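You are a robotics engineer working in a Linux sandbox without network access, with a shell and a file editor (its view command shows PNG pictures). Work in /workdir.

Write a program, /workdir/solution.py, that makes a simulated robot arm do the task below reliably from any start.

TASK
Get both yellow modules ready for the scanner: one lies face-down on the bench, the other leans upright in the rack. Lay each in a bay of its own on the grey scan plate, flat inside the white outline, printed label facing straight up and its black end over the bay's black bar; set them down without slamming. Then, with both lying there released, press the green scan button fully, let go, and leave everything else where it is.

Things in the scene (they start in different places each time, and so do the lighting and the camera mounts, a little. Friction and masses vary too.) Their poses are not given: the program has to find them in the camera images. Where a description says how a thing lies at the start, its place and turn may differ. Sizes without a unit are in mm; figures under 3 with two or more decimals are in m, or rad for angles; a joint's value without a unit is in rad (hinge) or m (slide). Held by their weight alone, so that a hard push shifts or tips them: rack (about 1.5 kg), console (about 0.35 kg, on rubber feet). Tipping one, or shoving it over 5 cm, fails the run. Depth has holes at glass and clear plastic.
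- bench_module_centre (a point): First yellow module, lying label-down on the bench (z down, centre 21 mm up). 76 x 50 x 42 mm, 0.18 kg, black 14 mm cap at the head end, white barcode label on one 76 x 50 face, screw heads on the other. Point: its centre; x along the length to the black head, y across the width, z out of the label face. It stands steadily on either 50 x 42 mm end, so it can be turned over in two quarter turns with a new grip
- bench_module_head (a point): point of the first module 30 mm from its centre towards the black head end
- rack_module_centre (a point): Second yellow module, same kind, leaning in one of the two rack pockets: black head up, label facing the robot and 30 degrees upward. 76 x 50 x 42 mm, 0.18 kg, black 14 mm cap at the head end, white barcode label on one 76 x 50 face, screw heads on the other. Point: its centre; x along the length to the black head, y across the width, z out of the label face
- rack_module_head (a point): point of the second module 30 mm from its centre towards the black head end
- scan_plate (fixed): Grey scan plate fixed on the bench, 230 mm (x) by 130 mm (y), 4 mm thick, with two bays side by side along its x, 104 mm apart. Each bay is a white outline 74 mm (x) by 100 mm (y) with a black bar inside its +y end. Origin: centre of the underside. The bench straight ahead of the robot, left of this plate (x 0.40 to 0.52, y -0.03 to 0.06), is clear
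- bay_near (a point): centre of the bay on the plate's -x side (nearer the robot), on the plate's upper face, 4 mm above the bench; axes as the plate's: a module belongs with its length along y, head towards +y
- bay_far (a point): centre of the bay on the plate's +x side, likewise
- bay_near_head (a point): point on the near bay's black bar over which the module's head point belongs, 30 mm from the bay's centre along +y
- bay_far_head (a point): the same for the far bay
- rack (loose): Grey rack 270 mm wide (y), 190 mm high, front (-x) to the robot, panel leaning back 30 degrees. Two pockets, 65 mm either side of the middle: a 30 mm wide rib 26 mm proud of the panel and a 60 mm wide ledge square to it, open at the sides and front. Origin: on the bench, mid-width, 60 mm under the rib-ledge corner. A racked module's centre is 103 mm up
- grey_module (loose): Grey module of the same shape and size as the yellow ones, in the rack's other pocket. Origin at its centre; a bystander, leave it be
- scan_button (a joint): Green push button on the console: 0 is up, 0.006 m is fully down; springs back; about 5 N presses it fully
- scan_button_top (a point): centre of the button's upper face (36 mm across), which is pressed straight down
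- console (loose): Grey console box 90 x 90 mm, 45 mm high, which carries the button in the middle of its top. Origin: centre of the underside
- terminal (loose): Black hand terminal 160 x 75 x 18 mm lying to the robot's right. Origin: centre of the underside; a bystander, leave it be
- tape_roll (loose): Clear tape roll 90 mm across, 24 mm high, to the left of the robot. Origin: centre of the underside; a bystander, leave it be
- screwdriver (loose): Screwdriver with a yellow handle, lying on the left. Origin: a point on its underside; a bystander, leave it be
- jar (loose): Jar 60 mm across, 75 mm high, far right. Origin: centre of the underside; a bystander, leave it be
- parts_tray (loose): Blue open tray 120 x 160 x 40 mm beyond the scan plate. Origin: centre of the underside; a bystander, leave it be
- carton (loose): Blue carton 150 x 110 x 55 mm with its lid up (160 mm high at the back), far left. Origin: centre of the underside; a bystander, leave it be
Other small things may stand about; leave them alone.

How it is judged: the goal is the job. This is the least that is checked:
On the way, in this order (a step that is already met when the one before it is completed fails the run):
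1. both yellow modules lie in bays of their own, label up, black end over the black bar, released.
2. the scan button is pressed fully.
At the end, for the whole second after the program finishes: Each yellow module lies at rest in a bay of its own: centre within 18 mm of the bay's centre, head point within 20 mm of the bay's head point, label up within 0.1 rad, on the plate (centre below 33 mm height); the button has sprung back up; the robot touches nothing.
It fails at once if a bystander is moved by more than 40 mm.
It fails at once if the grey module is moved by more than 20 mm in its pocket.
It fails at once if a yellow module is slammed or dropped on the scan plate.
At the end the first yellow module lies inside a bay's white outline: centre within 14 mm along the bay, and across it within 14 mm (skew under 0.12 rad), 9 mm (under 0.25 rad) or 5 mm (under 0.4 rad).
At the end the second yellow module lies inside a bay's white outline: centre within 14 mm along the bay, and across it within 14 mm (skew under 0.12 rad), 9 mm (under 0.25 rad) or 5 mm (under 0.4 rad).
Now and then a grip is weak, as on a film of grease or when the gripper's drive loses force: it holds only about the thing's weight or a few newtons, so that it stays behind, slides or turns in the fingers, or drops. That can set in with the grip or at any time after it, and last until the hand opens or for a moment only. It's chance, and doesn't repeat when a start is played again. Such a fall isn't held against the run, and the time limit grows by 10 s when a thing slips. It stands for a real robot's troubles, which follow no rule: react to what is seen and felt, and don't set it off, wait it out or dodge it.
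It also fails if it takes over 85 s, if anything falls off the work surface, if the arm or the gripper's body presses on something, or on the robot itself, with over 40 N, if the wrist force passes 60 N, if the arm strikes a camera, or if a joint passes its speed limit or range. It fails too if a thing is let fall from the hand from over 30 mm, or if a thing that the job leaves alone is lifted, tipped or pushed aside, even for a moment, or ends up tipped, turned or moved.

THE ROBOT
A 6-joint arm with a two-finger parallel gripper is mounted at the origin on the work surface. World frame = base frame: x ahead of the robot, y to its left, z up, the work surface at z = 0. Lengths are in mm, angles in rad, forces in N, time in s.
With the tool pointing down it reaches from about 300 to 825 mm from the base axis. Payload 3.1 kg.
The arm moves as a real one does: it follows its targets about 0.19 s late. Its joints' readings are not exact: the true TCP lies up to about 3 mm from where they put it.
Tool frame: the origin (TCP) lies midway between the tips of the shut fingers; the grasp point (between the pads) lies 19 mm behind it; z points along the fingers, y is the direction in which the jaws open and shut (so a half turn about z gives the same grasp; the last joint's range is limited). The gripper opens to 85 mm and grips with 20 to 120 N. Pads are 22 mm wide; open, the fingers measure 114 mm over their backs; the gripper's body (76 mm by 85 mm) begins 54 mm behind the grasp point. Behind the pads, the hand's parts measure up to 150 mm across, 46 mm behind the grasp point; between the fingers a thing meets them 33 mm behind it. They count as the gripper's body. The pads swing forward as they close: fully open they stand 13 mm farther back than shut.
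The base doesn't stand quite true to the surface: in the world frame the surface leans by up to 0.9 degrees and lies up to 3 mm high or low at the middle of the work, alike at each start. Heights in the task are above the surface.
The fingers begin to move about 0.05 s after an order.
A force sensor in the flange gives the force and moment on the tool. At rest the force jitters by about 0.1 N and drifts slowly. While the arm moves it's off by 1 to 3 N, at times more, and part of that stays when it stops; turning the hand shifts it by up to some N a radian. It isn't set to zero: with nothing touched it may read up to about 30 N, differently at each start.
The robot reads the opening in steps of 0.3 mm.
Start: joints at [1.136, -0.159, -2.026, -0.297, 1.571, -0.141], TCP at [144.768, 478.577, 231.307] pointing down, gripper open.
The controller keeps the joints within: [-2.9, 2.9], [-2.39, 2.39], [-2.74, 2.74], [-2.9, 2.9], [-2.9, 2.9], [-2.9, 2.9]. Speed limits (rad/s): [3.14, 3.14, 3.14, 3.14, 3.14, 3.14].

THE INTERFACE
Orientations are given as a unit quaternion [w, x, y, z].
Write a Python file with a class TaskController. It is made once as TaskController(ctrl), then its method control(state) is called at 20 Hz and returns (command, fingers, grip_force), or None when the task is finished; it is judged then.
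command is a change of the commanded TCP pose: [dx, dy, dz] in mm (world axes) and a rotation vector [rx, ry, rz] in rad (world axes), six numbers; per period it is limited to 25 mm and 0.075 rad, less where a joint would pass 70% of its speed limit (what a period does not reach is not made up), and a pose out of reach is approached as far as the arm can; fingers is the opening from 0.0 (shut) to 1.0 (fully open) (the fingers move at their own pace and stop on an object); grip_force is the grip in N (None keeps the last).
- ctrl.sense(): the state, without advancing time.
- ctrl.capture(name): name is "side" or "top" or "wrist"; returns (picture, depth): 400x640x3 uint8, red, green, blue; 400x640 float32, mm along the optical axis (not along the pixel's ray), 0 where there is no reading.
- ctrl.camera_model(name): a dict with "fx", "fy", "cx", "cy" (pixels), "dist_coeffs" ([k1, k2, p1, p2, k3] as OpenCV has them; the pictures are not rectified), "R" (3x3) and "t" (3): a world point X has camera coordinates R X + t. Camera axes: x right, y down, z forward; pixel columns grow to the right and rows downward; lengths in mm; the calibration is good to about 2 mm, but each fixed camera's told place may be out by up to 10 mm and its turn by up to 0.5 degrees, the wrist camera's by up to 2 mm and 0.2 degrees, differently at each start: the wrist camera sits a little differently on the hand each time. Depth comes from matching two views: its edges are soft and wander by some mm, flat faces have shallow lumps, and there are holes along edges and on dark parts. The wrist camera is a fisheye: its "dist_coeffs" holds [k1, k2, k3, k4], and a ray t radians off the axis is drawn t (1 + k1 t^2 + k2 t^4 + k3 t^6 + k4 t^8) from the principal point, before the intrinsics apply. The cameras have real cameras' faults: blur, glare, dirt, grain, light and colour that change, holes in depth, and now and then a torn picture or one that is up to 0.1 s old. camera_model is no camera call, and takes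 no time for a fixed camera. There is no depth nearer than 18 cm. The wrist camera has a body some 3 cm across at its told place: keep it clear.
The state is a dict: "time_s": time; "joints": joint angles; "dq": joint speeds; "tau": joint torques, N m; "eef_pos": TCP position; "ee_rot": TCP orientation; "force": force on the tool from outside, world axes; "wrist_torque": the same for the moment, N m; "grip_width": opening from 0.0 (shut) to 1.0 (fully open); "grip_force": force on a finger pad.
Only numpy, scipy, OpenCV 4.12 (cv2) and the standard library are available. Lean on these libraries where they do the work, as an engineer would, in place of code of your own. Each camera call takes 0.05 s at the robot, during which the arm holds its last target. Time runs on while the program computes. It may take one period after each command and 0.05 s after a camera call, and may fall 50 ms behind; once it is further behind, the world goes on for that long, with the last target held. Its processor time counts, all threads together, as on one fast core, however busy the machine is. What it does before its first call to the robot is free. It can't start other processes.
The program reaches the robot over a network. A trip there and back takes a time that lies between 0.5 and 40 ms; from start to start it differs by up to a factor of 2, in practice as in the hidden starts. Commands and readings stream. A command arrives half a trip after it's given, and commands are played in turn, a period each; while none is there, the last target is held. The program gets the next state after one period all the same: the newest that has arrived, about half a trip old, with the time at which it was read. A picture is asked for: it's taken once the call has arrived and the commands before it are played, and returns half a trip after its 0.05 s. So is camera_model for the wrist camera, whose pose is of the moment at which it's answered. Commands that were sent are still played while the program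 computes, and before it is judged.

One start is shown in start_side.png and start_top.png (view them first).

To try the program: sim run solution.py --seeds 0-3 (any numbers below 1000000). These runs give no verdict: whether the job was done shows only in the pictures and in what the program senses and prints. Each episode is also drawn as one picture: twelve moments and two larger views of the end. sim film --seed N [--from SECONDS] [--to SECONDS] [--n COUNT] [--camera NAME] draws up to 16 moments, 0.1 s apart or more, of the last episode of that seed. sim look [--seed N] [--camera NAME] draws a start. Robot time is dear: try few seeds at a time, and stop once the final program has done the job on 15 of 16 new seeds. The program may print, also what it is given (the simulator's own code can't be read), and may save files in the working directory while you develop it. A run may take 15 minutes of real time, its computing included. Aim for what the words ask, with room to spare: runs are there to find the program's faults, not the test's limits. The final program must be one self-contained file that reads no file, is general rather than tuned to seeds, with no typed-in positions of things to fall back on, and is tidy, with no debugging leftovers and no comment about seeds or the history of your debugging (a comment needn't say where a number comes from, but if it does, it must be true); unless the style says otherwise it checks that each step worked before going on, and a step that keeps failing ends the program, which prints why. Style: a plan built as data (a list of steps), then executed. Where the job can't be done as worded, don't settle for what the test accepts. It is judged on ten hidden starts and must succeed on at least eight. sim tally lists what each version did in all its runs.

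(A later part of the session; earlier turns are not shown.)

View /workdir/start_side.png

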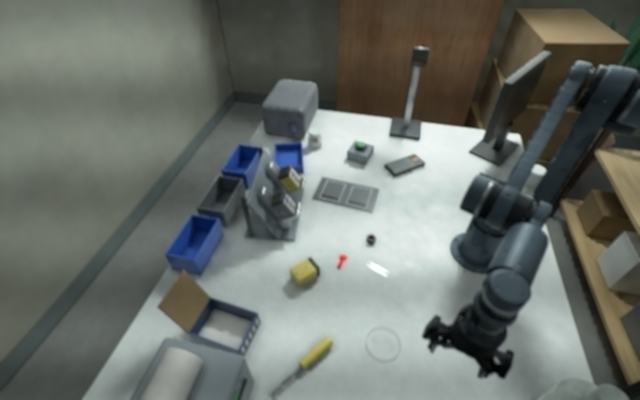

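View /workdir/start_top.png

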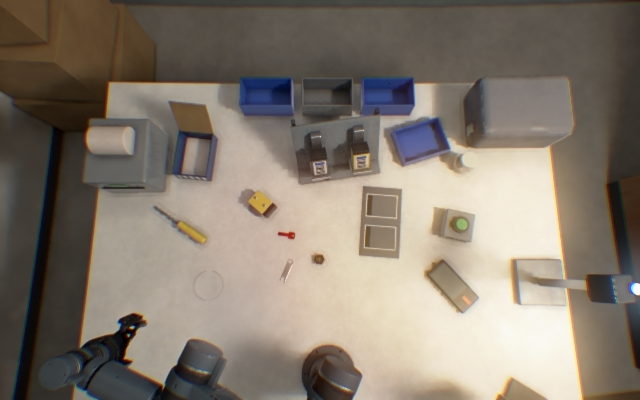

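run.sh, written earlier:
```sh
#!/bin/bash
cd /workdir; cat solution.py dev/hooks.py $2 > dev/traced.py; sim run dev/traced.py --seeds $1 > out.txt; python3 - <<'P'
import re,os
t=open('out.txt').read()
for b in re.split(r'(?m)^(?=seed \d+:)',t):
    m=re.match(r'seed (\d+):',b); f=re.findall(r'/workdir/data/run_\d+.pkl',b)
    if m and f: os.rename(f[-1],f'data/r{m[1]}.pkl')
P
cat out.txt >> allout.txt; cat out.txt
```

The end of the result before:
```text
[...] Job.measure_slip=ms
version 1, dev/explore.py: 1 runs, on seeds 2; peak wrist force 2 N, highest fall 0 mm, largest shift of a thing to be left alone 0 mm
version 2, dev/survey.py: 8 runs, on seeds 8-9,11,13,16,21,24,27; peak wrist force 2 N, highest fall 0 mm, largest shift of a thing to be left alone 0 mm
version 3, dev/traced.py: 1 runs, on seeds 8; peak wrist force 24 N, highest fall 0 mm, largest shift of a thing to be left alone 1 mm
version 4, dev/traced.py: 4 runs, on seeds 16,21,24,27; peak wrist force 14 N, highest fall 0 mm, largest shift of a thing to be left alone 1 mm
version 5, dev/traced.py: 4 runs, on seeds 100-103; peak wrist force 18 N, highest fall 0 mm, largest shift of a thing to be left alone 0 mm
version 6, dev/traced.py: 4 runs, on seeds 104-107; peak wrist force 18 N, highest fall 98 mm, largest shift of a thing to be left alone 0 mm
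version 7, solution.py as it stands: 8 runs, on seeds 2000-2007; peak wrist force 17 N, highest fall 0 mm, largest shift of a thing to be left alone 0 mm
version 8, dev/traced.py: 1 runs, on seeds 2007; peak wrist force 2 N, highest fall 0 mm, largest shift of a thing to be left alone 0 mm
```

```bash
cd /workdir && sed -n 1228,1400p solution.py; export OPENBLAS_NUM_THREADS=1; cd dev/.. && PYTHONPATH=dev python3 dev/t11.py 2007; cat dev/show.py dev/ends.py dev/films.py dev/ed.py
```

View /workdir/m.png

```text
        yield from self.robot.follow(trajectory([tool_coords(tool) for tool in tools], APPROACH), force_limit=10)

    def pick_up(self, grip):
        """Grip the module and lift it a little. A grip that feels weak is made anew on the spot."""
        tool, hold = self.robot.target, np.linalg.inv(grip)
        for _ in range(3):
            yield from self.robot.close_on(gripped_width(hold))
            if abs(self.robot.width - gripped_width(hold)) > 4:
                raise StepFailed("it is not between the fingers")
            if self.robot.grips_firmly:
                self.hold, self.weakened, self.suspect = hold, False, False
                yield from self.robot.move_straight(raised(tool, HOVER), APPROACH, check=self.feel_grip)
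                slide, turned = self.measure_slip()
                if slide > 6 or turned:
                    raise StepFailed("it is slipping in the fingers")
                if self.robot.grips_firmly:
                    return
                yield from self.robot.descend(HOVER - slide, 6, TOUCH_FORCE, unsure=self.feel_grip)
                if self.measure_slip()[1]:
                    raise StepFailed("it has turned in the fingers")
                self.hold = None
            print("the grip feels weak; gripping again")
            yield from self.robot.open()
            yield from self.robot.move_straight(tool, LOWER)
        raise StepFailed("the grip stays weak")

    def feel_grip(self):
        """Whether the grip has been weak; fails if the fingers have shut on nothing."""
        if not self.robot.grips_firmly:
            self.weakened = self.suspect = True
        if abs(self.robot.width - gripped_width(self.hold)) > 5:
            held, self.hold = self.robot.tool @ self.hold, None
            if not self.over_its_place(held):
                self.modules[self.active] = raised(held, half_height(held) - self.bench.height(held[:3, 3]))
            raise StepFailed("it has slipped out of the fingers")
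        return self.suspect

    def over_its_place(self, held):
        return np.linalg.norm((held - self.module)[:2, 3]) < 20 and difference(held, self.module)[1] < 0.35

    def measure_slip(self):
        """How far the module has slid in the hand, and whether it has turned; updates the hold.

        If the grip has felt firm all along, only a clear wrist picture is believed to show a slip.
        """
        self.feel_grip()
        felt, self.weakened = self.weakened, False
        for _ in range(2):
            seen, evidence = fit_held_module(self.robot.look(), self.robot.tool, self.hold)
            if seen is not None and evidence < (0.015 if felt else 0.15):
                return 0.0, False
        if seen is None:
            if felt:
                raise StepFailed("it has moved out of sight in the fingers")
            return 0.0, False
        slide, angle = difference(seen, self.hold)
        turned = angle > 0.13
        self.suspect = True
        self.hold = seen if turned else pose(self.hold[:3, :3], seen[:3, 3])
        return slide, turned

    def carry(self, target):
        """Bring the module over its target, making up for a short slide on the way."""
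        for _ in range(2):
            tool = target @ np.linalg.inv(self.hold)
            if self.obstacles.clearance(tool[None], self.others)[0] < 0:
                raise StepFailed("it cannot be set down there as it is held")
            yield from self.travel(raised(tool, HOVER))
            slide, turned = self.measure_slip()
            if turned or slide > 20:
                break
            if slide < 4 or np.linalg.norm((self.robot.target @ self.hold - target)[:2, 3]) < 4:
                return
        raise StepFailed("it is slipping in the fingers")

    def lower(self, target):
        for _ in range(2):
            gap = (self.robot.target @ self.hold - target)[2, 3]
            yield from self.robot.descend(gap, 9, TOUCH_FORCE, unsure=self.feel_grip)
            if self.measure_slip()[1]:
                raise StepFailed("it has turned in the fingers")
            if (self.robot.tool @ self.hold - target)[2, 3] < (10 if self.suspect else 7):
                return
        raise StepFailed("it is held up above the surface")

    def release(self):
        self.modules[self.active] = self.robot.tool @ self.hold
        self.hold = None
        yield from self.robot.open()
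        yield from self.robot.move_straight(backed_off(self.robot.target, STANDOFF), 2 * APPROACH)
        if not self.observe():
            raise StepFailed("it is not where it was put")

    def inspect_bays(self):
        """Measure the plate and both modules afresh from above."""
        yield from self.travel(self.viewpoint(self.plate[:3, 3]))
        plate = find_plate(self.robot.look(), self.bench, self.plate)
        self.plate = self.plate if plate is None else plate
        for index in range(2):
            self.active = index
            if not self.observe():
                raise StepFailed("a module is missing from its bay")
            offset = min(np.linalg.inv(self.bays) @ self.module, key=lambda offset: np.linalg.norm(offset[:3, 3]))
            print(f"module {index + 1} lies {offset[0, 3]:+.1f} mm along and {offset[1, 3]:+.1f} mm across its bay, "
                  f"turned by {difference(offset, np.eye(4))[1]:.2f} rad")

    # ---- when something has gone wrong

    def rise(self):
        if self.robot.target[2, 3] < 200:
            yield from self.robot.move_straight(raised(self.robot.target, 70), APPROACH, force_limit=45)

    def recover(self):
        """Set down whatever is still in the hand, get clear, and find the module again."""
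        yield from self.robot.settle()
        if self.hold is not None:
            yield from execute([Step("put the module down", self.put_down), Step("let go of it", self.release)])
        else:
            yield from self.robot.open()
            yield from self.rise()
            yield from self.search()

    def put_down(self):
        """Put the module back if it has hardly left its place, or else on the handiest free spot."""
        self.suspect = True
        self.feel_grip()
        held = self.robot.tool @ self.hold
        if self.over_its_place(held):
            gap = (held - self.module)[2, 3]
        else:
            target = plan_set_down(self.obstacles, self.robot.target, self.hold, self.module, self.plate, self.others)
            if target is None:
                raise JobFailed("There is nowhere to set down a module that has slipped.")
            yield from self.robot.move_straight(raised(self.robot.target, HOVER), APPROACH, check=self.feel_grip)
            yield from self.travel(raised(target @ np.linalg.inv(self.hold), HOVER))
            gap = HOVER
        yield from self.robot.descend(gap, 8, TOUCH_FORCE, unsure=self.feel_grip)

    # ---- the button

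    def press_button(self):
        self.robot.opening = 0
        tool = self.viewpoint(self.button)
        tool = pose(tool[:3, :3], self.button + 80 * UP)
        yield from self.travel(tool)
        button = find_button(self.robot.look(), self.bench, near=self.button)
        if button is None:
            raise StepFailed("the button is not to be seen")
        self.button = button
        yield from self.robot.move_straight(pose(tool[:3, :3], button + 15 * UP), APPROACH)
        pressed = yield from self.robot.descend(15, BUTTON_TRAVEL + 12, PRESS_FORCE)
        yield from self.robot.wait(0.15)
        depth = button[2] - self.robot.tool[2, 3]
        yield from self.robot.move_straight(tool, APPROACH, force_limit=45)
        if not pressed or abs(depth - BUTTON_TRAVEL) > 6:
            raise StepFailed("the button did not go down to its stop")


class TaskController:
    def __init__(self, ctrl):
        self.robot = Robot(ctrl)
        self.script = Job(self.robot).run()

    def control(self, state):
        self.robot.state = state
        for _ in self.script:
            return self.robot.command()
        return None
import sys; sys.path.insert(0,'dev'); sys.path.insert(0,'.')
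from t1 import *
def load(s):
    L,P,E=pickle.load(open(f'data/r{s}.pkl','rb')); lens={}
    for p in P:
        if p['name'] not in lens: lens[p['name']]=Lens(p['model'],p['name']=='wrist')
        c=np.linalg.inv(p['cam']); p['v']=View(p['im'],p['d'],{'R':c[:3,:3],'t':c[:3,3]},lens[p['name']])
    return L,P,E
def bench(p):
    b=Bench.__new__(Bench); b.plane=p['plane']; return b
def grid(ims,n,f):
    ims=ims+[ims[0]*0]*(-len(ims)%n); cv2.imwrite(f,np.vstack([np.hstack(ims[i:i+n]) for i in range(0,len(ims),n)]))
def plot(L,t0,t1,f='m2.png'):
    im=np.full((700,1800,3),255,'u1'); T=np.array([l[0]['time_s'] for l in L]); k=(T>=t0)&(T<=t1); x=(T[k]-t0)/(t1-t0)*1800
    F=np.array([l[0]['force'] for l in L]); F-=F[0]
    for v in range(-10,31,5): cv2.line(im,(0,550-v*14),(1800,550-v*14),(220,220,220)); cv2.putText(im,str(v),(0,550-v*14),0,.4,(0,0,0))
    for t in range(int(t0),int(t1)+1): u=int((t-t0)/(t1-t0)*1800); cv2.line(im,(u,0),(u,700),(235,235,235)); cv2.putText(im,str(t),(u,695),0,.35,(0,0,0))
    for y,c in((F[k,0]*14,(0,0,255)),(F[k,1]*14,(0,160,0)),(F[k,2]*14,(255,0,0)),(np.array([l[0]['grip_force'] for l in L])[k]*5,(0,160,255)),(np.array([l[0]['grip_width'] for l in L])[k]*85*5,(160,0,160)),(np.array([l[0]['eef_pos'][2] for l in L])[k]*2,(0,0,0))):
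        cv2.polylines(im,[np.c_[x,550-y].astype(np.int32)],False,c,1,cv2.LINE_AA)
    cv2.imwrite(f,im)
if __name__=='__main__':
    L,P,E=load(sys.argv[1]); t0,t1=map(float,sys.argv[2:4]) if len(sys.argv)>2 else (0,L[-1][0]['time_s'])
    ims=[]
    for p in P[1:]:
        if not t0<=p['t']<=t1: continue
        v=p['v']
        if p['hold'] is not None:
            h=fit_held_module(v,p['tool'],p['hold'])[0]; M=[p['tool']@h] if h is not None else []
        else: M=[m for c,m in find_modules(v,bench(p),p['mods'])] if p['plane'] is not None else []
        im=draw(v,M); cv2.putText(im,f"{p['t']:.1f} {p['step']}",(5,25),0,.9,(255,255,0),2); ims.append(cv2.resize(im,None,fx=.6,fy=.6,interpolation=cv2.INTER_AREA))
    grid(ims,5,'m.png'); plot(L,t0,t1)
from show import *
ims=[]
for s in sys.argv[1:]:
    L,P,E=load(s); a,b=P[0]['im'],P[-2]['im']
    f=lambda x:cv2.resize(np.clip(x[60:340,110:560,::-1]*(170/np.median(x[100:300,150:500])),0,255).astype('u1'),None,fx=1,fy=1)
    d=cv2.medianBlur(P[-2]['d'],5)-cv2.medianBlur(P[0]['d'],5); d[(P[-2]['d']==0)|(P[0]['d']==0)]=0
    g=np.dstack([f(a)[...,1],f(b)[...,1],f(b)[...,1]])
    w=[p for p in P if p['step']=='inspect_bays']; w=(w or P)[-1]['im']
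    im=np.hstack([f(a),f(b),g,cv2.resize(np.clip(w[...,::-1]*(150/np.median(w)),0,255).astype('u1'),(448,280),interpolation=cv2.INTER_AREA)]); cv2.putText(im,s,(5,25),0,.9,(0,0,255),2); ims.append(im)
grid(ims,1,'m3.png')
import sys,glob,cv2,numpy as np
rows=[]
for s in sys.argv[1:]:
    f=max(glob.glob(f'pics/film_*_{s}.png'),key=lambda n:int(n.split('_')[1])); im=cv2.imread(f)
    a=cv2.resize(im[:225,:300],(600,450)); b=cv2.resize(im[450:675,900:],(600,450)); r=np.hstack([a[60:400,130:530],b[60:400,130:530],cv2.resize(im[675:,:600],(453,340)),im[735:1075,640:1160]])
    cv2.putText(r,s,(5,25),0,.9,(0,0,255),2); rows.append(r)
cv2.imwrite('m.png',np.vstack(rows))
s=open('/workdir/solution.py').read()
def rep(a,b):
    global s
    assert s.count(a)==1,(s.count(a),a)
    s=s.replace(a,b)
def between(a,b,new):
    global s
    i=s.index(a); j=s.index(b,i); s=s[:i]+new+s[j:]
def append(t):
    global s
    s+=t
def save(): open('/workdir/solution.py','w').write(s)
Traceback (most recent call last):
  File "/workdir/dev/t11.py", line 1, in <module>
    from t7 import *
  File "/workdir/dev/t7.py", line 1, in <module>
    from t3 import *
  File "/workdir/dev/t3.py", line 2, in <module>
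    from t1 import *
  File "/workdir/dev/t1.py", line 2, in <module>
    from lib import pickle,glob,np,cv2,rot
  File "/workdir/dev/lib.py", line 1, in <module>
    import pickle,glob,numpy as np,cv2
ModuleNotFoundError: No module named 'cv2'
```

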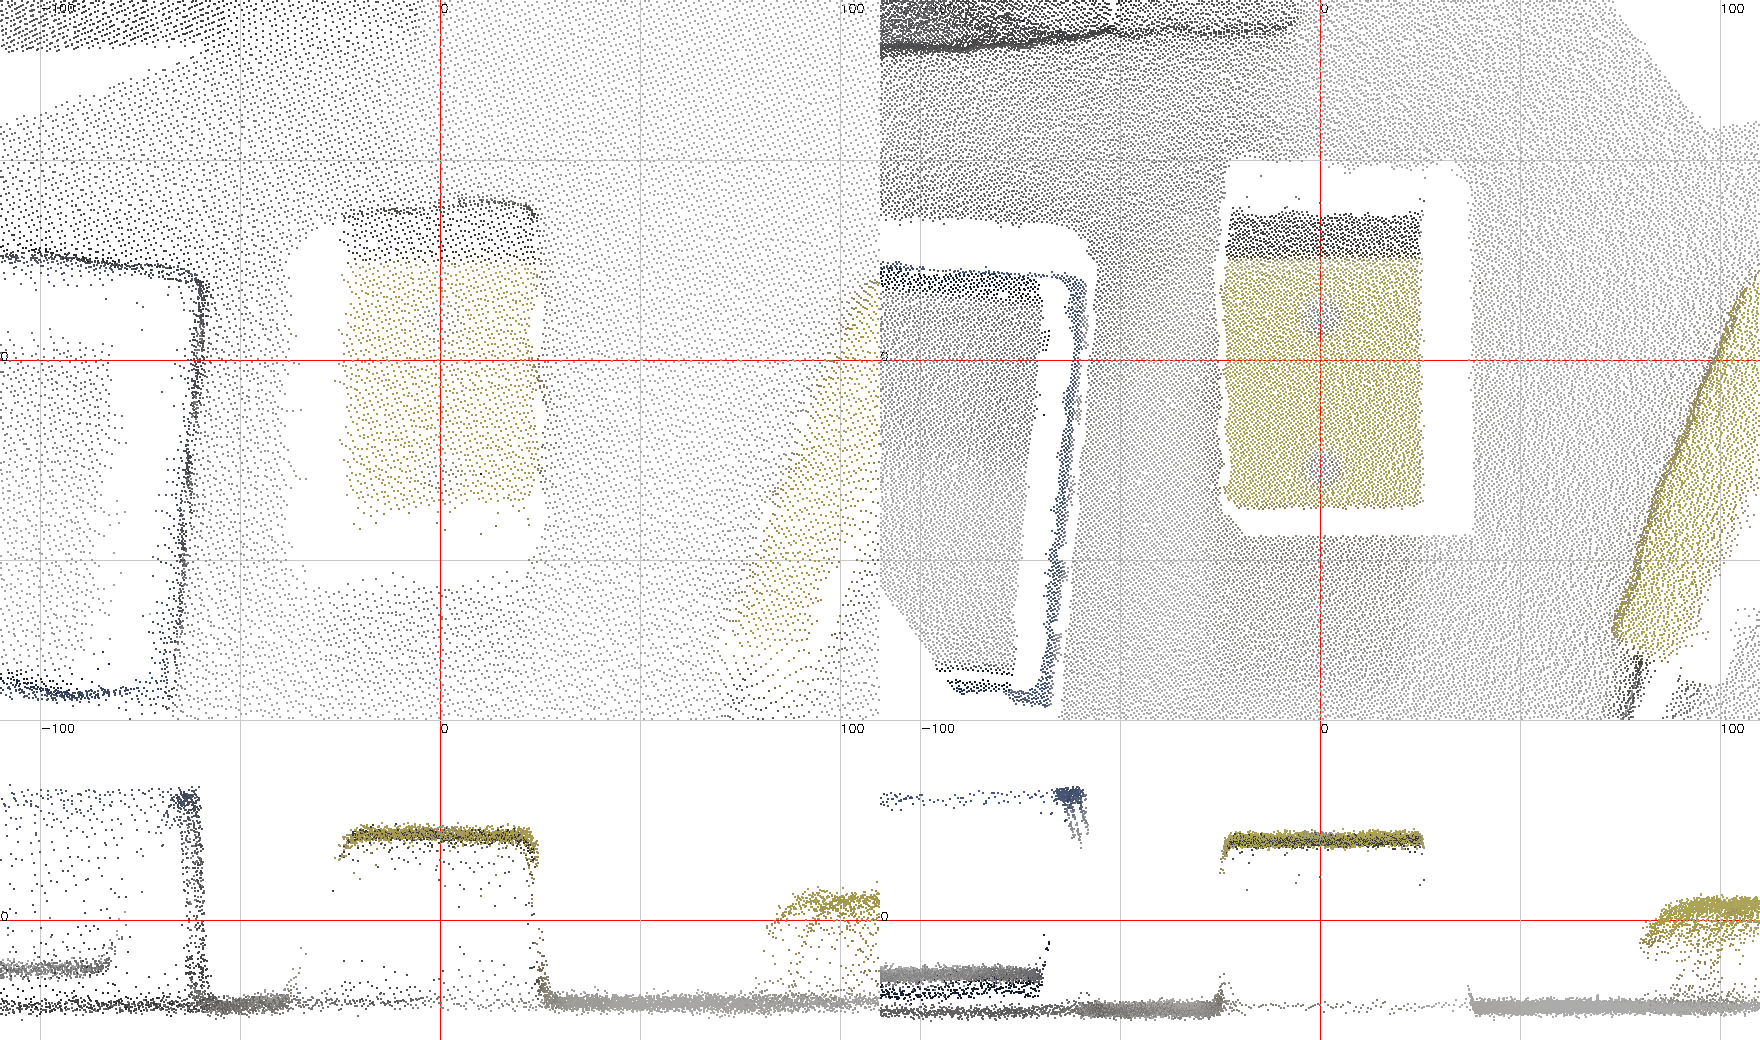

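```bash
cd /workdir; export OPENBLAS_NUM_THREADS=1; dev/run.sh 309,329,330,316,336,344,347,335 dev/short.py | cut -c1-220
```

```text
seed 309: ran (8.8 s, 0.7 s of it while the program computed)
  peaks (forces smoothed over 0.04 s; joint_speed as a share of its limit): {'wrist_N': 2.65, 'joint_speed': 0.37}
  printed:
    [  4.4] survey plate [ 406.06 -294.03    0.97] btn [ 456.44 -508.6    62.83] [491.1 351.6  20.5] [ 0.3  -0.95 -0.  ] [ 0.  0. -1.] [552.3 -12.5 100.2] [ 0.53 -0.02  0.85] [-0.85  0.03  0.53]
    Giving up. survey only
    weak at [] until []
    /workdir/data/run_1799225047314913978.pkl
seed 329: ran (8.87 s, 0.62 s of it while the program computed)
  peaks (forces smoothed over 0.04 s; joint_speed as a share of its limit): {'wrist_N': 2.54, 'joint_speed': 0.37}
  printed:
    [  4.4] survey plate [ 404.08 -318.06    1.42] btn [ 468.08 -504.17   63.91] [494.4 318.8  22.6] [ 0.02 -1.    0.  ] [ 0. -0. -1.] [608.6 176.1 103.7] [0.47 0.2  0.86] [-0.81 -0.28  0.51]
    Giving up. survey only
    weak at [] until []
    /workdir/data/run_1799225047038250780.pkl
seed 330: ran (8.91 s, 0.78 s of it while the program computed)
  peaks (forces smoothed over 0.04 s; joint_speed as a share of its limit): {'wrist_N': 2.57, 'joint_speed': 0.37}
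  printed:
    [  4.3] survey plate [ 527.07 -140.04    2.72] btn [ 542.22 -458.93   64.65] [482.4 291.7  22.1] [ 0.42 -0.91  0.  ] [ 0.  0. -1.] [646.2  52.9 102. ] [0.52 0.08 0.85] [-0.84 -0.15  0.53]
    Giving up. survey only
    weak at [] until []
    /workdir/data/run_1799225046832374423.pkl
seed 316: ran (8.87 s, 0.97 s of it while the program computed)
  peaks (forces smoothed over 0.04 s; joint_speed as a share of its limit): {'wrist_N': 2.86, 'joint_speed': 0.37}
  printed:
    [  4.4] survey plate [ 523.08 -157.05    4.17] btn [ 557.77 -308.27   65.83] [518.1 143.8  22.1] [ 0.09 -1.   -0.  ] [ 0.  0. -1.] [632.4 243.  104.8] [0.53 0.08 0.84] [-0.84 -0.11  0.54]
    Giving up. survey only
    weak at [] until []
    /workdir/data/run_1799225047845946008.pkl
seed 336: ran (8.66 s, 0.91 s of it while the program computed)
  peaks (forces smoothed over 0.04 s; joint_speed as a share of its limit): {'wrist_N': 2.52, 'joint_speed': 0.37}
  printed:
    [  4.4] survey plate [ 503.09 -176.06    0.67] btn [ 510.03 -354.05   62.51] [464.   84.9  18.4] [-0.21 -0.98  0.  ] [ 0. -0. -1.] [573.8 158.8 101.2] [ 0.52 -0.04  0.86] [-0.85  0.07  0.52]
    Giving up. survey only
    weak at [] until []
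    /workdir/data/run_1799225060072499023.pkl
seed 344: ran (8.73 s, 0.92 s of it while the program computed)
  peaks (forces smoothed over 0.04 s; joint_speed as a share of its limit): {'wrist_N': 2.52, 'joint_speed': 0.37}
  printed:
    [  4.4] survey plate [ 471.08 -191.06    1.31] btn [ 441.35 -515.63   63.44] [586.7 250.4 102.8] [0.52 0.03 0.85] [-0.85 -0.1   0.52] [468.  172.4  20. ] [-0.4  -0.92  0.  ] [ 0. -0. -1.]
    Giving up. survey only
    weak at [] until []
    /workdir/data/run_1799225060123290379.pkl
seed 347: ran (8.62 s, 0.93 s of it while the program computed)
  peaks (forces smoothed over 0.04 s; joint_speed as a share of its limit): {'wrist_N': 2.7, 'joint_speed': 0.37}
  printed:
    [  4.3] survey plate [ 516.04 -346.01    3.52] btn [ 423.94 -485.39   66.75] [524.3 150.3  22.4] [ 0.17 -0.99  0.  ] [ 0.  0. -1.] [652.4   9.4 102.4] [0.51 0.14 0.85] [-0.83 -0.18  0.53]
    Giving up. survey only
    weak at [] until []
    /workdir/data/run_1799225060308115711.pkl
seed 335: ran (8.55 s, 0.74 s of it while the program computed)
  peaks (forces smoothed over 0.04 s; joint_speed as a share of its limit): {'wrist_N': 2.62, 'joint_speed': 0.37}
  printed:
    [  4.3] survey plate [ 449.06 -247.03    0.36] btn [ 441.23 -402.81   62.73] [545.1 165.7  18.4] [-0.48 -0.88  0.  ] [-0.  0. -1.] [628.9 -40.2  98.7] [ 0.49 -0.12  0.86] [-0.86  0.13  0.5 ]
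    Giving up. survey only
    weak at [] until []
    /workdir/data/run_1799225061190894263.pkl
seed 309 drawn, picture: /workdir/pics/film_39_309.png
seed 316 drawn, picture: /workdir/pics/film_39_316.png
seed 329 drawn, picture: /workdir/pics/film_39_329.png
seed 330 drawn, picture: /workdir/pics/film_39_330.png
seed 335 drawn, picture: /workdir/pics/film_39_335.png
seed 336 drawn, picture: /workdir/pics/film_39_336.png
seed 344 drawn, picture: /workdir/pics/film_39_344.png
seed 347 drawn, picture: /workdir/pics/film_39_347.png
8 run
```

```bash
cd /workdir; export OPENBLAS_NUM_THREADS=1; cat > dev/t12.py <<'E'
from t7 import *
for s in sys.argv[1:] or '2007 309 329 330 316 336 344 347 335 8 16 21 24 27 100 101 102 103'.split():
    print(s)
    try: j=mk2(s); dry(j)
    except (StepFailed,JobFailed) as e: print('  FAIL',e)
E
python3 dev/t12.py; head -20 dev/t1.py
```

```text
2007
  m1 [584.  69.  99.] -> [ 577. -178.   22.] x=[-0.1  1.   0. ] cost 4.8 | tilt 24 az 177 cam up | tilt 35 az 96 cam dn | gaps [23. 19.] T 1.5 2.2 zmax 409 150 cpu 0.89 0.01
  m0 [547. 352.  20.] -> [ 473. -190.   22.] x=[-0.6 -0.8  0. ] cost 38.1 | tilt 0 az -94 cam up | tilt 0 az -100 cam up | gaps [ 4. 24.] T 2.0 2.35 zmax 150 150 cpu 0.49 0.03
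  m0 [ 473. -190.   22.] -> [428.  -2.  36.] x=[ 0.  0. -1.] cost 19.6 | tilt 35 az 51 cam dn | tilt 55 az -105 cam up | gaps [17. 26.] T 1.0 1.75 zmax 114 68 cpu 0.15 0.01
  m0 [428.  -2.  36.] -> [ 473. -190.   22.] x=[-0.1  1.   0. ] cost 5.3 | tilt 45 az 75 cam dn | tilt 45 az -84 cam up | gaps [25. 19.] T 1.8 1.7 zmax 105 69 cpu 0.01 0.00
309
  m1 [552. -13. 100.] -> [ 362. -267.   22.] x=[0.5 0.9 0. ] cost 5.2 | tilt 23 az 178 cam up | tilt 35 az 59 cam dn | gaps [24. 12.] T 1.35 1.9 zmax 409 150 cpu 0.24 0.01
  m0 [491. 352.  20.] -> [428.  32.  36.] x=[0. 0. 1.] cost 24.0 | tilt 40 az -73 cam up | tilt 50 az 75 cam dn | gaps [ 4. 18.] T 1.85 1.75 zmax 110 69 cpu 0.10 0.01
  m0 [428.  32.  36.] -> [ 451. -321.   22.] x=[0.5 0.9 0. ] cost 5.3 | tilt 55 az -105 cam dn | tilt 35 az 59 cam up | gaps [15. 22.] T 3.2 1.95 zmax 98 110 cpu 0.00 0.01
329
  m1 [609. 176. 104.] -> [ 352. -319.   22.] x=[-0.  1.  0.] cost 10.5 | tilt 39 az -162 cam up | tilt 20 az 91 cam dn | gaps [ 7. 10.] T 1.7 2.15 zmax 409 150 cpu 0.24 0.01
  m0 [494. 319.  23.] -> [492.  32.  37.] x=[ 0.  0. -1.] cost 22.7 | tilt 35 az 91 cam dn | tilt 55 az -90 cam up | gaps [15. 26.] T 2.15 1.95 zmax 109 110 cpu 0.13 0.01
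  m0 [492.  32.  37.] -> [ 456. -318.   22.] x=[-0.  1.  0.] cost 5.4 | tilt 45 az 90 cam dn | tilt 45 az -89 cam up | gaps [18. 19.] T 1.8 1.75 zmax 106 71 cpu 0.00 0.00
330
  m1 [646.  53. 102.] -> [ 579. -137.   24.] x=[-0.1  1.   0. ] cost 5.1 | tilt 33 az -169 cam up | tilt 25 az 94 cam dn | gaps [10. 13.] T 1.5 2.1 zmax 409 150 cpu 0.23 0.01
  m0 [482. 292.  22.] -> [482. 292.  39.] x=[-0.  0. -1.] cost 20.2 | tilt 45 az 115 cam dn | tilt 45 az -80 cam up | gaps [19. 26.] T 1.65 1.7 zmax 107 72 cpu 0.15 0.01
  m0 [482. 292.  39.] -> [ 475. -143.   24.] x=[-0.1  1.   0. ] cost 5.3 | tilt 40 az 100 cam dn | tilt 50 az -86 cam up | gaps [24. 18.] T 1.6 1.8 zmax 115 73 cpu 0.01 0.00
316
  m1 [632. 243. 105.] -> [ 575. -150.   25.] x=[-0.1  1.   0. ] cost 4.6 | tilt 32 az -173 cam up | tilt 25 az 98 cam dn | gaps [14. 21.] T 1.85 2.15 zmax 409 150 cpu 0.17 0.02
  m0 [518. 144.  22.] -> [492.  -2.  39.] x=[ 0.  0. -1.] cost 22.5 | tilt 30 az 95 cam dn | tilt 60 az -105 cam up | gaps [ 8. 26.] T 1.25 1.75 zmax 109 71 cpu 0.11 0.01
  m0 [492.  -2.  39.] -> [ 472. -164.   25.] x=[-0.1  1.   0. ] cost 5.1 | tilt 45 az 75 cam dn | tilt 45 az -82 cam up | gaps [25. 19.] T 1.9 1.7 zmax 108 73 cpu 0.01 0.00
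336
  m1 [574. 159. 101.] -> [ 453. -163.   22.] x=[0.2 1.  0. ] cost 4.5 | tilt 29 az 174 cam up | tilt 30 az 76 cam dn | gaps [19. 21.] T 1.7 2.05 zmax 409 150 cpu 0.01 0.02
  FAIL there is no clear way to take a module to a bay
344
  m0 [587. 250. 103.] -> [ 523. -186.   22.] x=[-0.1  1.   0. ] cost 6.8 | tilt 33 az -171 cam up | tilt 25 az 96 cam dn | gaps [ 7. 21.] T 1.85 2.4 zmax 409 200 cpu 0.18 0.02
  m1 [468. 172.  20.] -> [428.  -2.  36.] x=[0. 0. 1.] cost 20.0 | tilt 35 az -114 cam up | tilt 55 az 90 cam dn | gaps [18. 26.] T 1.4 1.75 zmax 106 69 cpu 0.14 0.01
  m1 [428.  -2.  36.] -> [ 419. -196.   22.] x=[-0.1  1.   0. ] cost 5.0 | tilt 45 az -90 cam dn | tilt 45 az 96 cam up | gaps [26. 19.] T 3.2 1.7 zmax 105 70 cpu 0.01 0.01
347
  m1 [652.   9. 102.] -> [ 466. -331.   25.] x=[0.3 1.  0. ] cost 5.6 | tilt 33 az -169 cam up | tilt 25 az 74 cam dn | gaps [ 8. 19.] T 1.45 1.85 zmax 409 150 cpu 0.14 0.01
  m0 [524. 150.  22.] -> [492.  32.  39.] x=[ 0.  0. -1.] cost 24.6 | tilt 55 az 100 cam dn | tilt 35 az -90 cam up | gaps [ 5. 26.] T 1.8 2.1 zmax 108 150 cpu 0.11 0.02
  m0 [492.  32.  39.] -> [ 566. -361.   25.] x=[0.3 1.  0. ] cost 5.3 | tilt 45 az 90 cam dn | tilt 45 az -106 cam up | gaps [22. 15.] T 1.55 1.85 zmax 121 75 cpu 0.00 0.01
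335
  m1 [629. -40.  99.] -> [ 500. -257.   21.] x=[0.2 1.  0. ] cost 5.7 | tilt 30 az 174 cam up | tilt 30 az 79 cam dn | gaps [ 9. 16.] T 1.4 2.2 zmax 409 150 cpu 0.24 0.02
  m0 [545. 166.  18.] -> [492.  -2.  36.] x=[ 0.  0. -1.] cost 21.5 | tilt 35 az 61 cam dn | tilt 55 az -105 cam up | gaps [16. 21.] T 1.65 1.95 zmax 102 110 cpu 0.10 0.01
  m0 [492.  -2.  36.] -> [ 398. -237.   21.] x=[0.2 1.  0. ] cost 5.6 | tilt 45 az 75 cam dn | tilt 45 az -101 cam up | gaps [22. 14.] T 1.8 1.7 zmax 105 69 cpu 0.00 0.01
8
  m1 [ 585. -109.  100.] -> [ 531. -293.   23.] x=[-0.  1.  0.] cost 8.6 | tilt 28 az 170 cam up | tilt 30 az 91 cam dn | gaps [8. 6.] T 1.25 2.35 zmax 409 150 cpu 0.27 0.02
  m0 [442. 162.  19.] -> [442. 162.  36.] x=[-0.  0. -1.] cost 20.8 | tilt 45 az 96 cam dn | tilt 45 az -84 cam up | gaps [17. 26.] T 1.75 1.7 zmax 110 69 cpu 0.13 0.01
  m0 [442. 162.  36.] -> [ 427. -295.   23.] x=[-0.  1.  0.] cost 5.6 | tilt 45 az 96 cam dn | tilt 45 az -89 cam up | gaps [26. 19.] T 1.7 1.8 zmax 105 69 cpu 0.00 0.00
16
  m1 [569. -40. 100.] -> [ 465. -283.   22.] x=[0.4 0.9 0. ] cost 17.3 | tilt 27 az 175 cam up | tilt 30 az 69 cam dn | gaps [ 8. 17.] T 1.35 2.15 zmax 409 150 cpu 0.77 0.02
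  m1 [ 465. -283.   22.] -> [ 465. -283.   22.] x=[0.1 1.  0. ] cost 0.7 | tilt 15 az 69 cam dn | tilt 15 az 84 cam dn | gaps [22. 23.] T 0.7 0.7 zmax 111 49 cpu 0.44 0.00
  m0 [455.  77.  19.] -> [ 361. -273.   22.] x=[-0.8 -0.6  0. ] cost 33.9 | tilt 10 az -115 cam up | tilt 10 az -141 cam up | gaps [18. 23.] T 1.3 1.4 zmax 111 49 cpu 0.43 0.01
  m0 [ 361. -273.   22.] -> [428.  -2.  36.] x=[ 0.  0. -1.] cost 20.0 | tilt 35 az 39 cam dn | tilt 55 az -105 cam up | gaps [17. 26.] T 1.1 1.75 zmax 113 68 cpu 0.13 0.01
  m0 [428.  -2.  36.] -> [ 361. -273.   22.] x=[0.1 1.  0. ] cost 5.5 | tilt 45 az 75 cam dn | tilt 45 az -96 cam up | gaps [23. 19.] T 1.8 1.7 zmax 105 70 cpu 0.01 0.01
21
  m1 [531. -62. 101.] -> [ 448. -316.   22.] x=[0.4 0.9 0. ] cost 4.8 | tilt 25 az 172 cam up | tilt 35 az 64 cam dn | gaps [15. 15.] T 1.25 2.0 zmax 409 150 cpu 0.16 0.01
  m0 [525. 304.  20.] -> [ 354. -271.   39.] x=[0. 0. 1.] cost 23.9 | tilt 40 az -91 cam up | tilt 50 az 49 cam dn | gaps [19. 22.] T 2.0 2.4 zmax 150 150 cpu 0.12 0.02
  m0 [ 354. -271.   39.] -> [ 354. -271.   22.] x=[0.4 0.9 0. ] cost 5.8 | tilt 60 az -131 cam dn | tilt 30 az 64 cam up | gaps [19. 20.] T 3.25 1.7 zmax 101 71 cpu 0.00 0.01
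24
  m1 [640.  80. 103.] -> [617. -96.  26.] x=[-0.2  1.   0. ] cost 3.8 | tilt 32 az 175 cam up | tilt 25 az 100 cam dn | gaps [23. 21.] T 1.6 2.3 zmax 409 150 cpu 0.19 0.01
  m0 [528. 185.  22.] -> [492.  32.  39.] x=[ 0.  0. -1.] cost 20.6 | tilt 50 az 97 cam dn | tilt 40 az -90 cam up | gaps [11. 26.] T 1.55 1.7 zmax 109 73 cpu 0.13 0.01
  m0 [492.  32.  39.] -> [ 515. -114.   26.] x=[-0.2  1.   0. ] cost 4.7 | tilt 45 az 90 cam dn | tilt 45 az -80 cam up | gaps [26. 19.] T 1.6 1.7 zmax 115 73 cpu 0.01 0.00
27
  m1 [659. 193. 101.] -> [ 506. -258.   21.] x=[0.3 1.  0. ] cost 4.2 | tilt 32 az -174 cam up | tilt 25 az 75 cam dn | gaps [22. 21.] T 1.8 2.15 zmax 409 150 cpu 0.20 0.02
  m0 [556. 244.  19.] -> [492.  -2.  35.] x=[ 0.  0. -1.] cost 20.7 | tilt 45 az 95 cam dn | tilt 45 az -90 cam up | gaps [18. 26.] T 1.8 1.95 zmax 104 110 cpu 0.16 0.01
  m0 [492.  -2.  35.] -> [ 406. -230.   21.] x=[0.3 1.  0. ] cost 5.1 | tilt 45 az 90 cam dn | tilt 45 az -105 cam up | gaps [26. 19.] T 1.7 1.75 zmax 104 68 cpu 0.01 0.00
100
  m1 [ 661. -110.   99.] -> [ 419. -120.   21.] x=[-0.  1.  0.] cost 3.4 | tilt 34 az 176 cam up | tilt 25 az 90 cam dn | gaps [23. 21.] T 1.35 2.25 zmax 409 150 cpu 0.27 0.01
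  m0 [499. 166.  18.] -> [492.  32.  35.] x=[0. 0. 1.] cost 19.1 | tilt 45 az -79 cam up | tilt 45 az 90 cam dn | gaps [18. 26.] T 1.45 1.7 zmax 105 68 cpu 0.21 0.01
  m0 [492.  32.  35.] -> [ 523. -119.   21.] x=[-0.  1.  0.] cost 4.7 | tilt 45 az -90 cam dn | tilt 45 az 90 cam up | gaps [26. 17.] T 3.15 1.7 zmax 104 68 cpu 0.00 0.01
101
  m1 [646. 120. 104.] -> [ 671. -157.   24.] x=[0. 1. 0.] cost 3.8 | tilt 33 az -173 cam up | tilt 25 az 88 cam dn | gaps [19. 21.] T 1.65 2.1 zmax 409 150 cpu 0.24 0.01
  m0 [361. 334.  24.] -> [492.  32.  38.] x=[0. 0. 1.] cost 19.2 | tilt 45 az -57 cam up | tilt 45 az 90 cam dn | gaps [19. 26.] T 1.7 1.75 zmax 107 72 cpu 0.19 0.01
  m0 [492.  32.  38.] -> [ 567. -153.   24.] x=[0. 1. 0.] cost 4.6 | tilt 45 az -90 cam dn | tilt 45 az 88 cam up | gaps [26. 19.] T 3.15 1.7 zmax 108 72 cpu 0.00 0.00
102
  m0 [614. 144.  98.] -> [ 569. -179.   18.] x=[-0.1  1.   0. ] cost 6.6 | tilt 33 az 177 cam up | tilt 25 az 97 cam dn | gaps [ 7. 21.] T 1.7 2.25 zmax 409 150 cpu 0.21 0.02
  m1 [401. 318.  17.] -> [401. 318.  34.] x=[-0.  0. -1.] cost 20.9 | tilt 45 az 108 cam dn | tilt 45 az -57 cam up | gaps [20. 26.] T 1.85 1.7 zmax 102 68 cpu 0.15 0.01
  m1 [401. 318.  34.] -> [ 465. -191.   18.] x=[-0.1  1.   0. ] cost 5.6 | tilt 45 az 123 cam dn | tilt 45 az -83 cam up | gaps [26. 19.] T 1.7 1.95 zmax 103 68 cpu 0.00 0.00
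103
  m0 [635. 154. 102.] -> [ 585. -164.   22.] x=[-0.2  1.   0. ] cost 4.0 | tilt 32 az -173 cam up | tilt 25 az 103 cam dn | gaps [22. 21.] T 1.7 2.2 zmax 409 150 cpu 0.18 0.01
  m1 [342. 402.  22.] -> [492.  32.  37.] x=[ 0.  0. -1.] cost 21.8 | tilt 45 az 78 cam dn | tilt 45 az -90 cam up | gaps [19. 26.] T 2.05 1.75 zmax 106 70 cpu 0.12 0.01
  m1 [492.  32.  37.] -> [ 483. -188.   22.] x=[-0.2  1.   0. ] cost 5.0 | tilt 45 az 90 cam dn | tilt 45 az -77 cam up | gaps [26. 19.] T 1.7 1.7 zmax 106 70 cpu 0.00 0.00
import sys,time; sys.path.insert(0,'dev'); sys.path.insert(0,'.')
from lib import pickle,glob,np,cv2,rot
import solution as S
from solution import *
def draw(v,mods,plate=None,btn=None):
    im=v.picture[...,::-1].copy(); im=np.clip(im*(170/np.median(im)),0,255).astype('u1')
    C=np.array(list(itertools.product((-1,1),repeat=3)))*HALF
    for m in mods:
        p=v.project(to_world(m,C))
        for i,j in itertools.combinations(range(8),2):
            if (C[i]!=C[j]).sum()==1: cv2.line(im,tuple((p[i]*16).astype(int)),tuple((p[j]*16).astype(int)),(0,0,255) if C[i,0]>0 and C[j,0]>0 else (255,0,0) if C[i,2]>0 and C[j,2]>0 else (0,200,0),1,cv2.LINE_AA,4)
    if plate is not None:
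        for o in BAY_OFFSETS:
            p=v.project(to_world(plate,np.array([[o-37,-50,0],[o+37,-50,0],[o+37,50,0],[o-37,50,0.]])))
            cv2.polylines(im,[(p*16).astype(int)],True,(0,0,255),1,cv2.LINE_AA,4)
    if btn is not None: cv2.circle(im,tuple(v.project(btn[None])[0].astype(int)),3,(0,0,255),-1)
    return im
if __name__=='__main__':
  rows=[]
  for s in (8,9,11,13,21,24,27,16):
```

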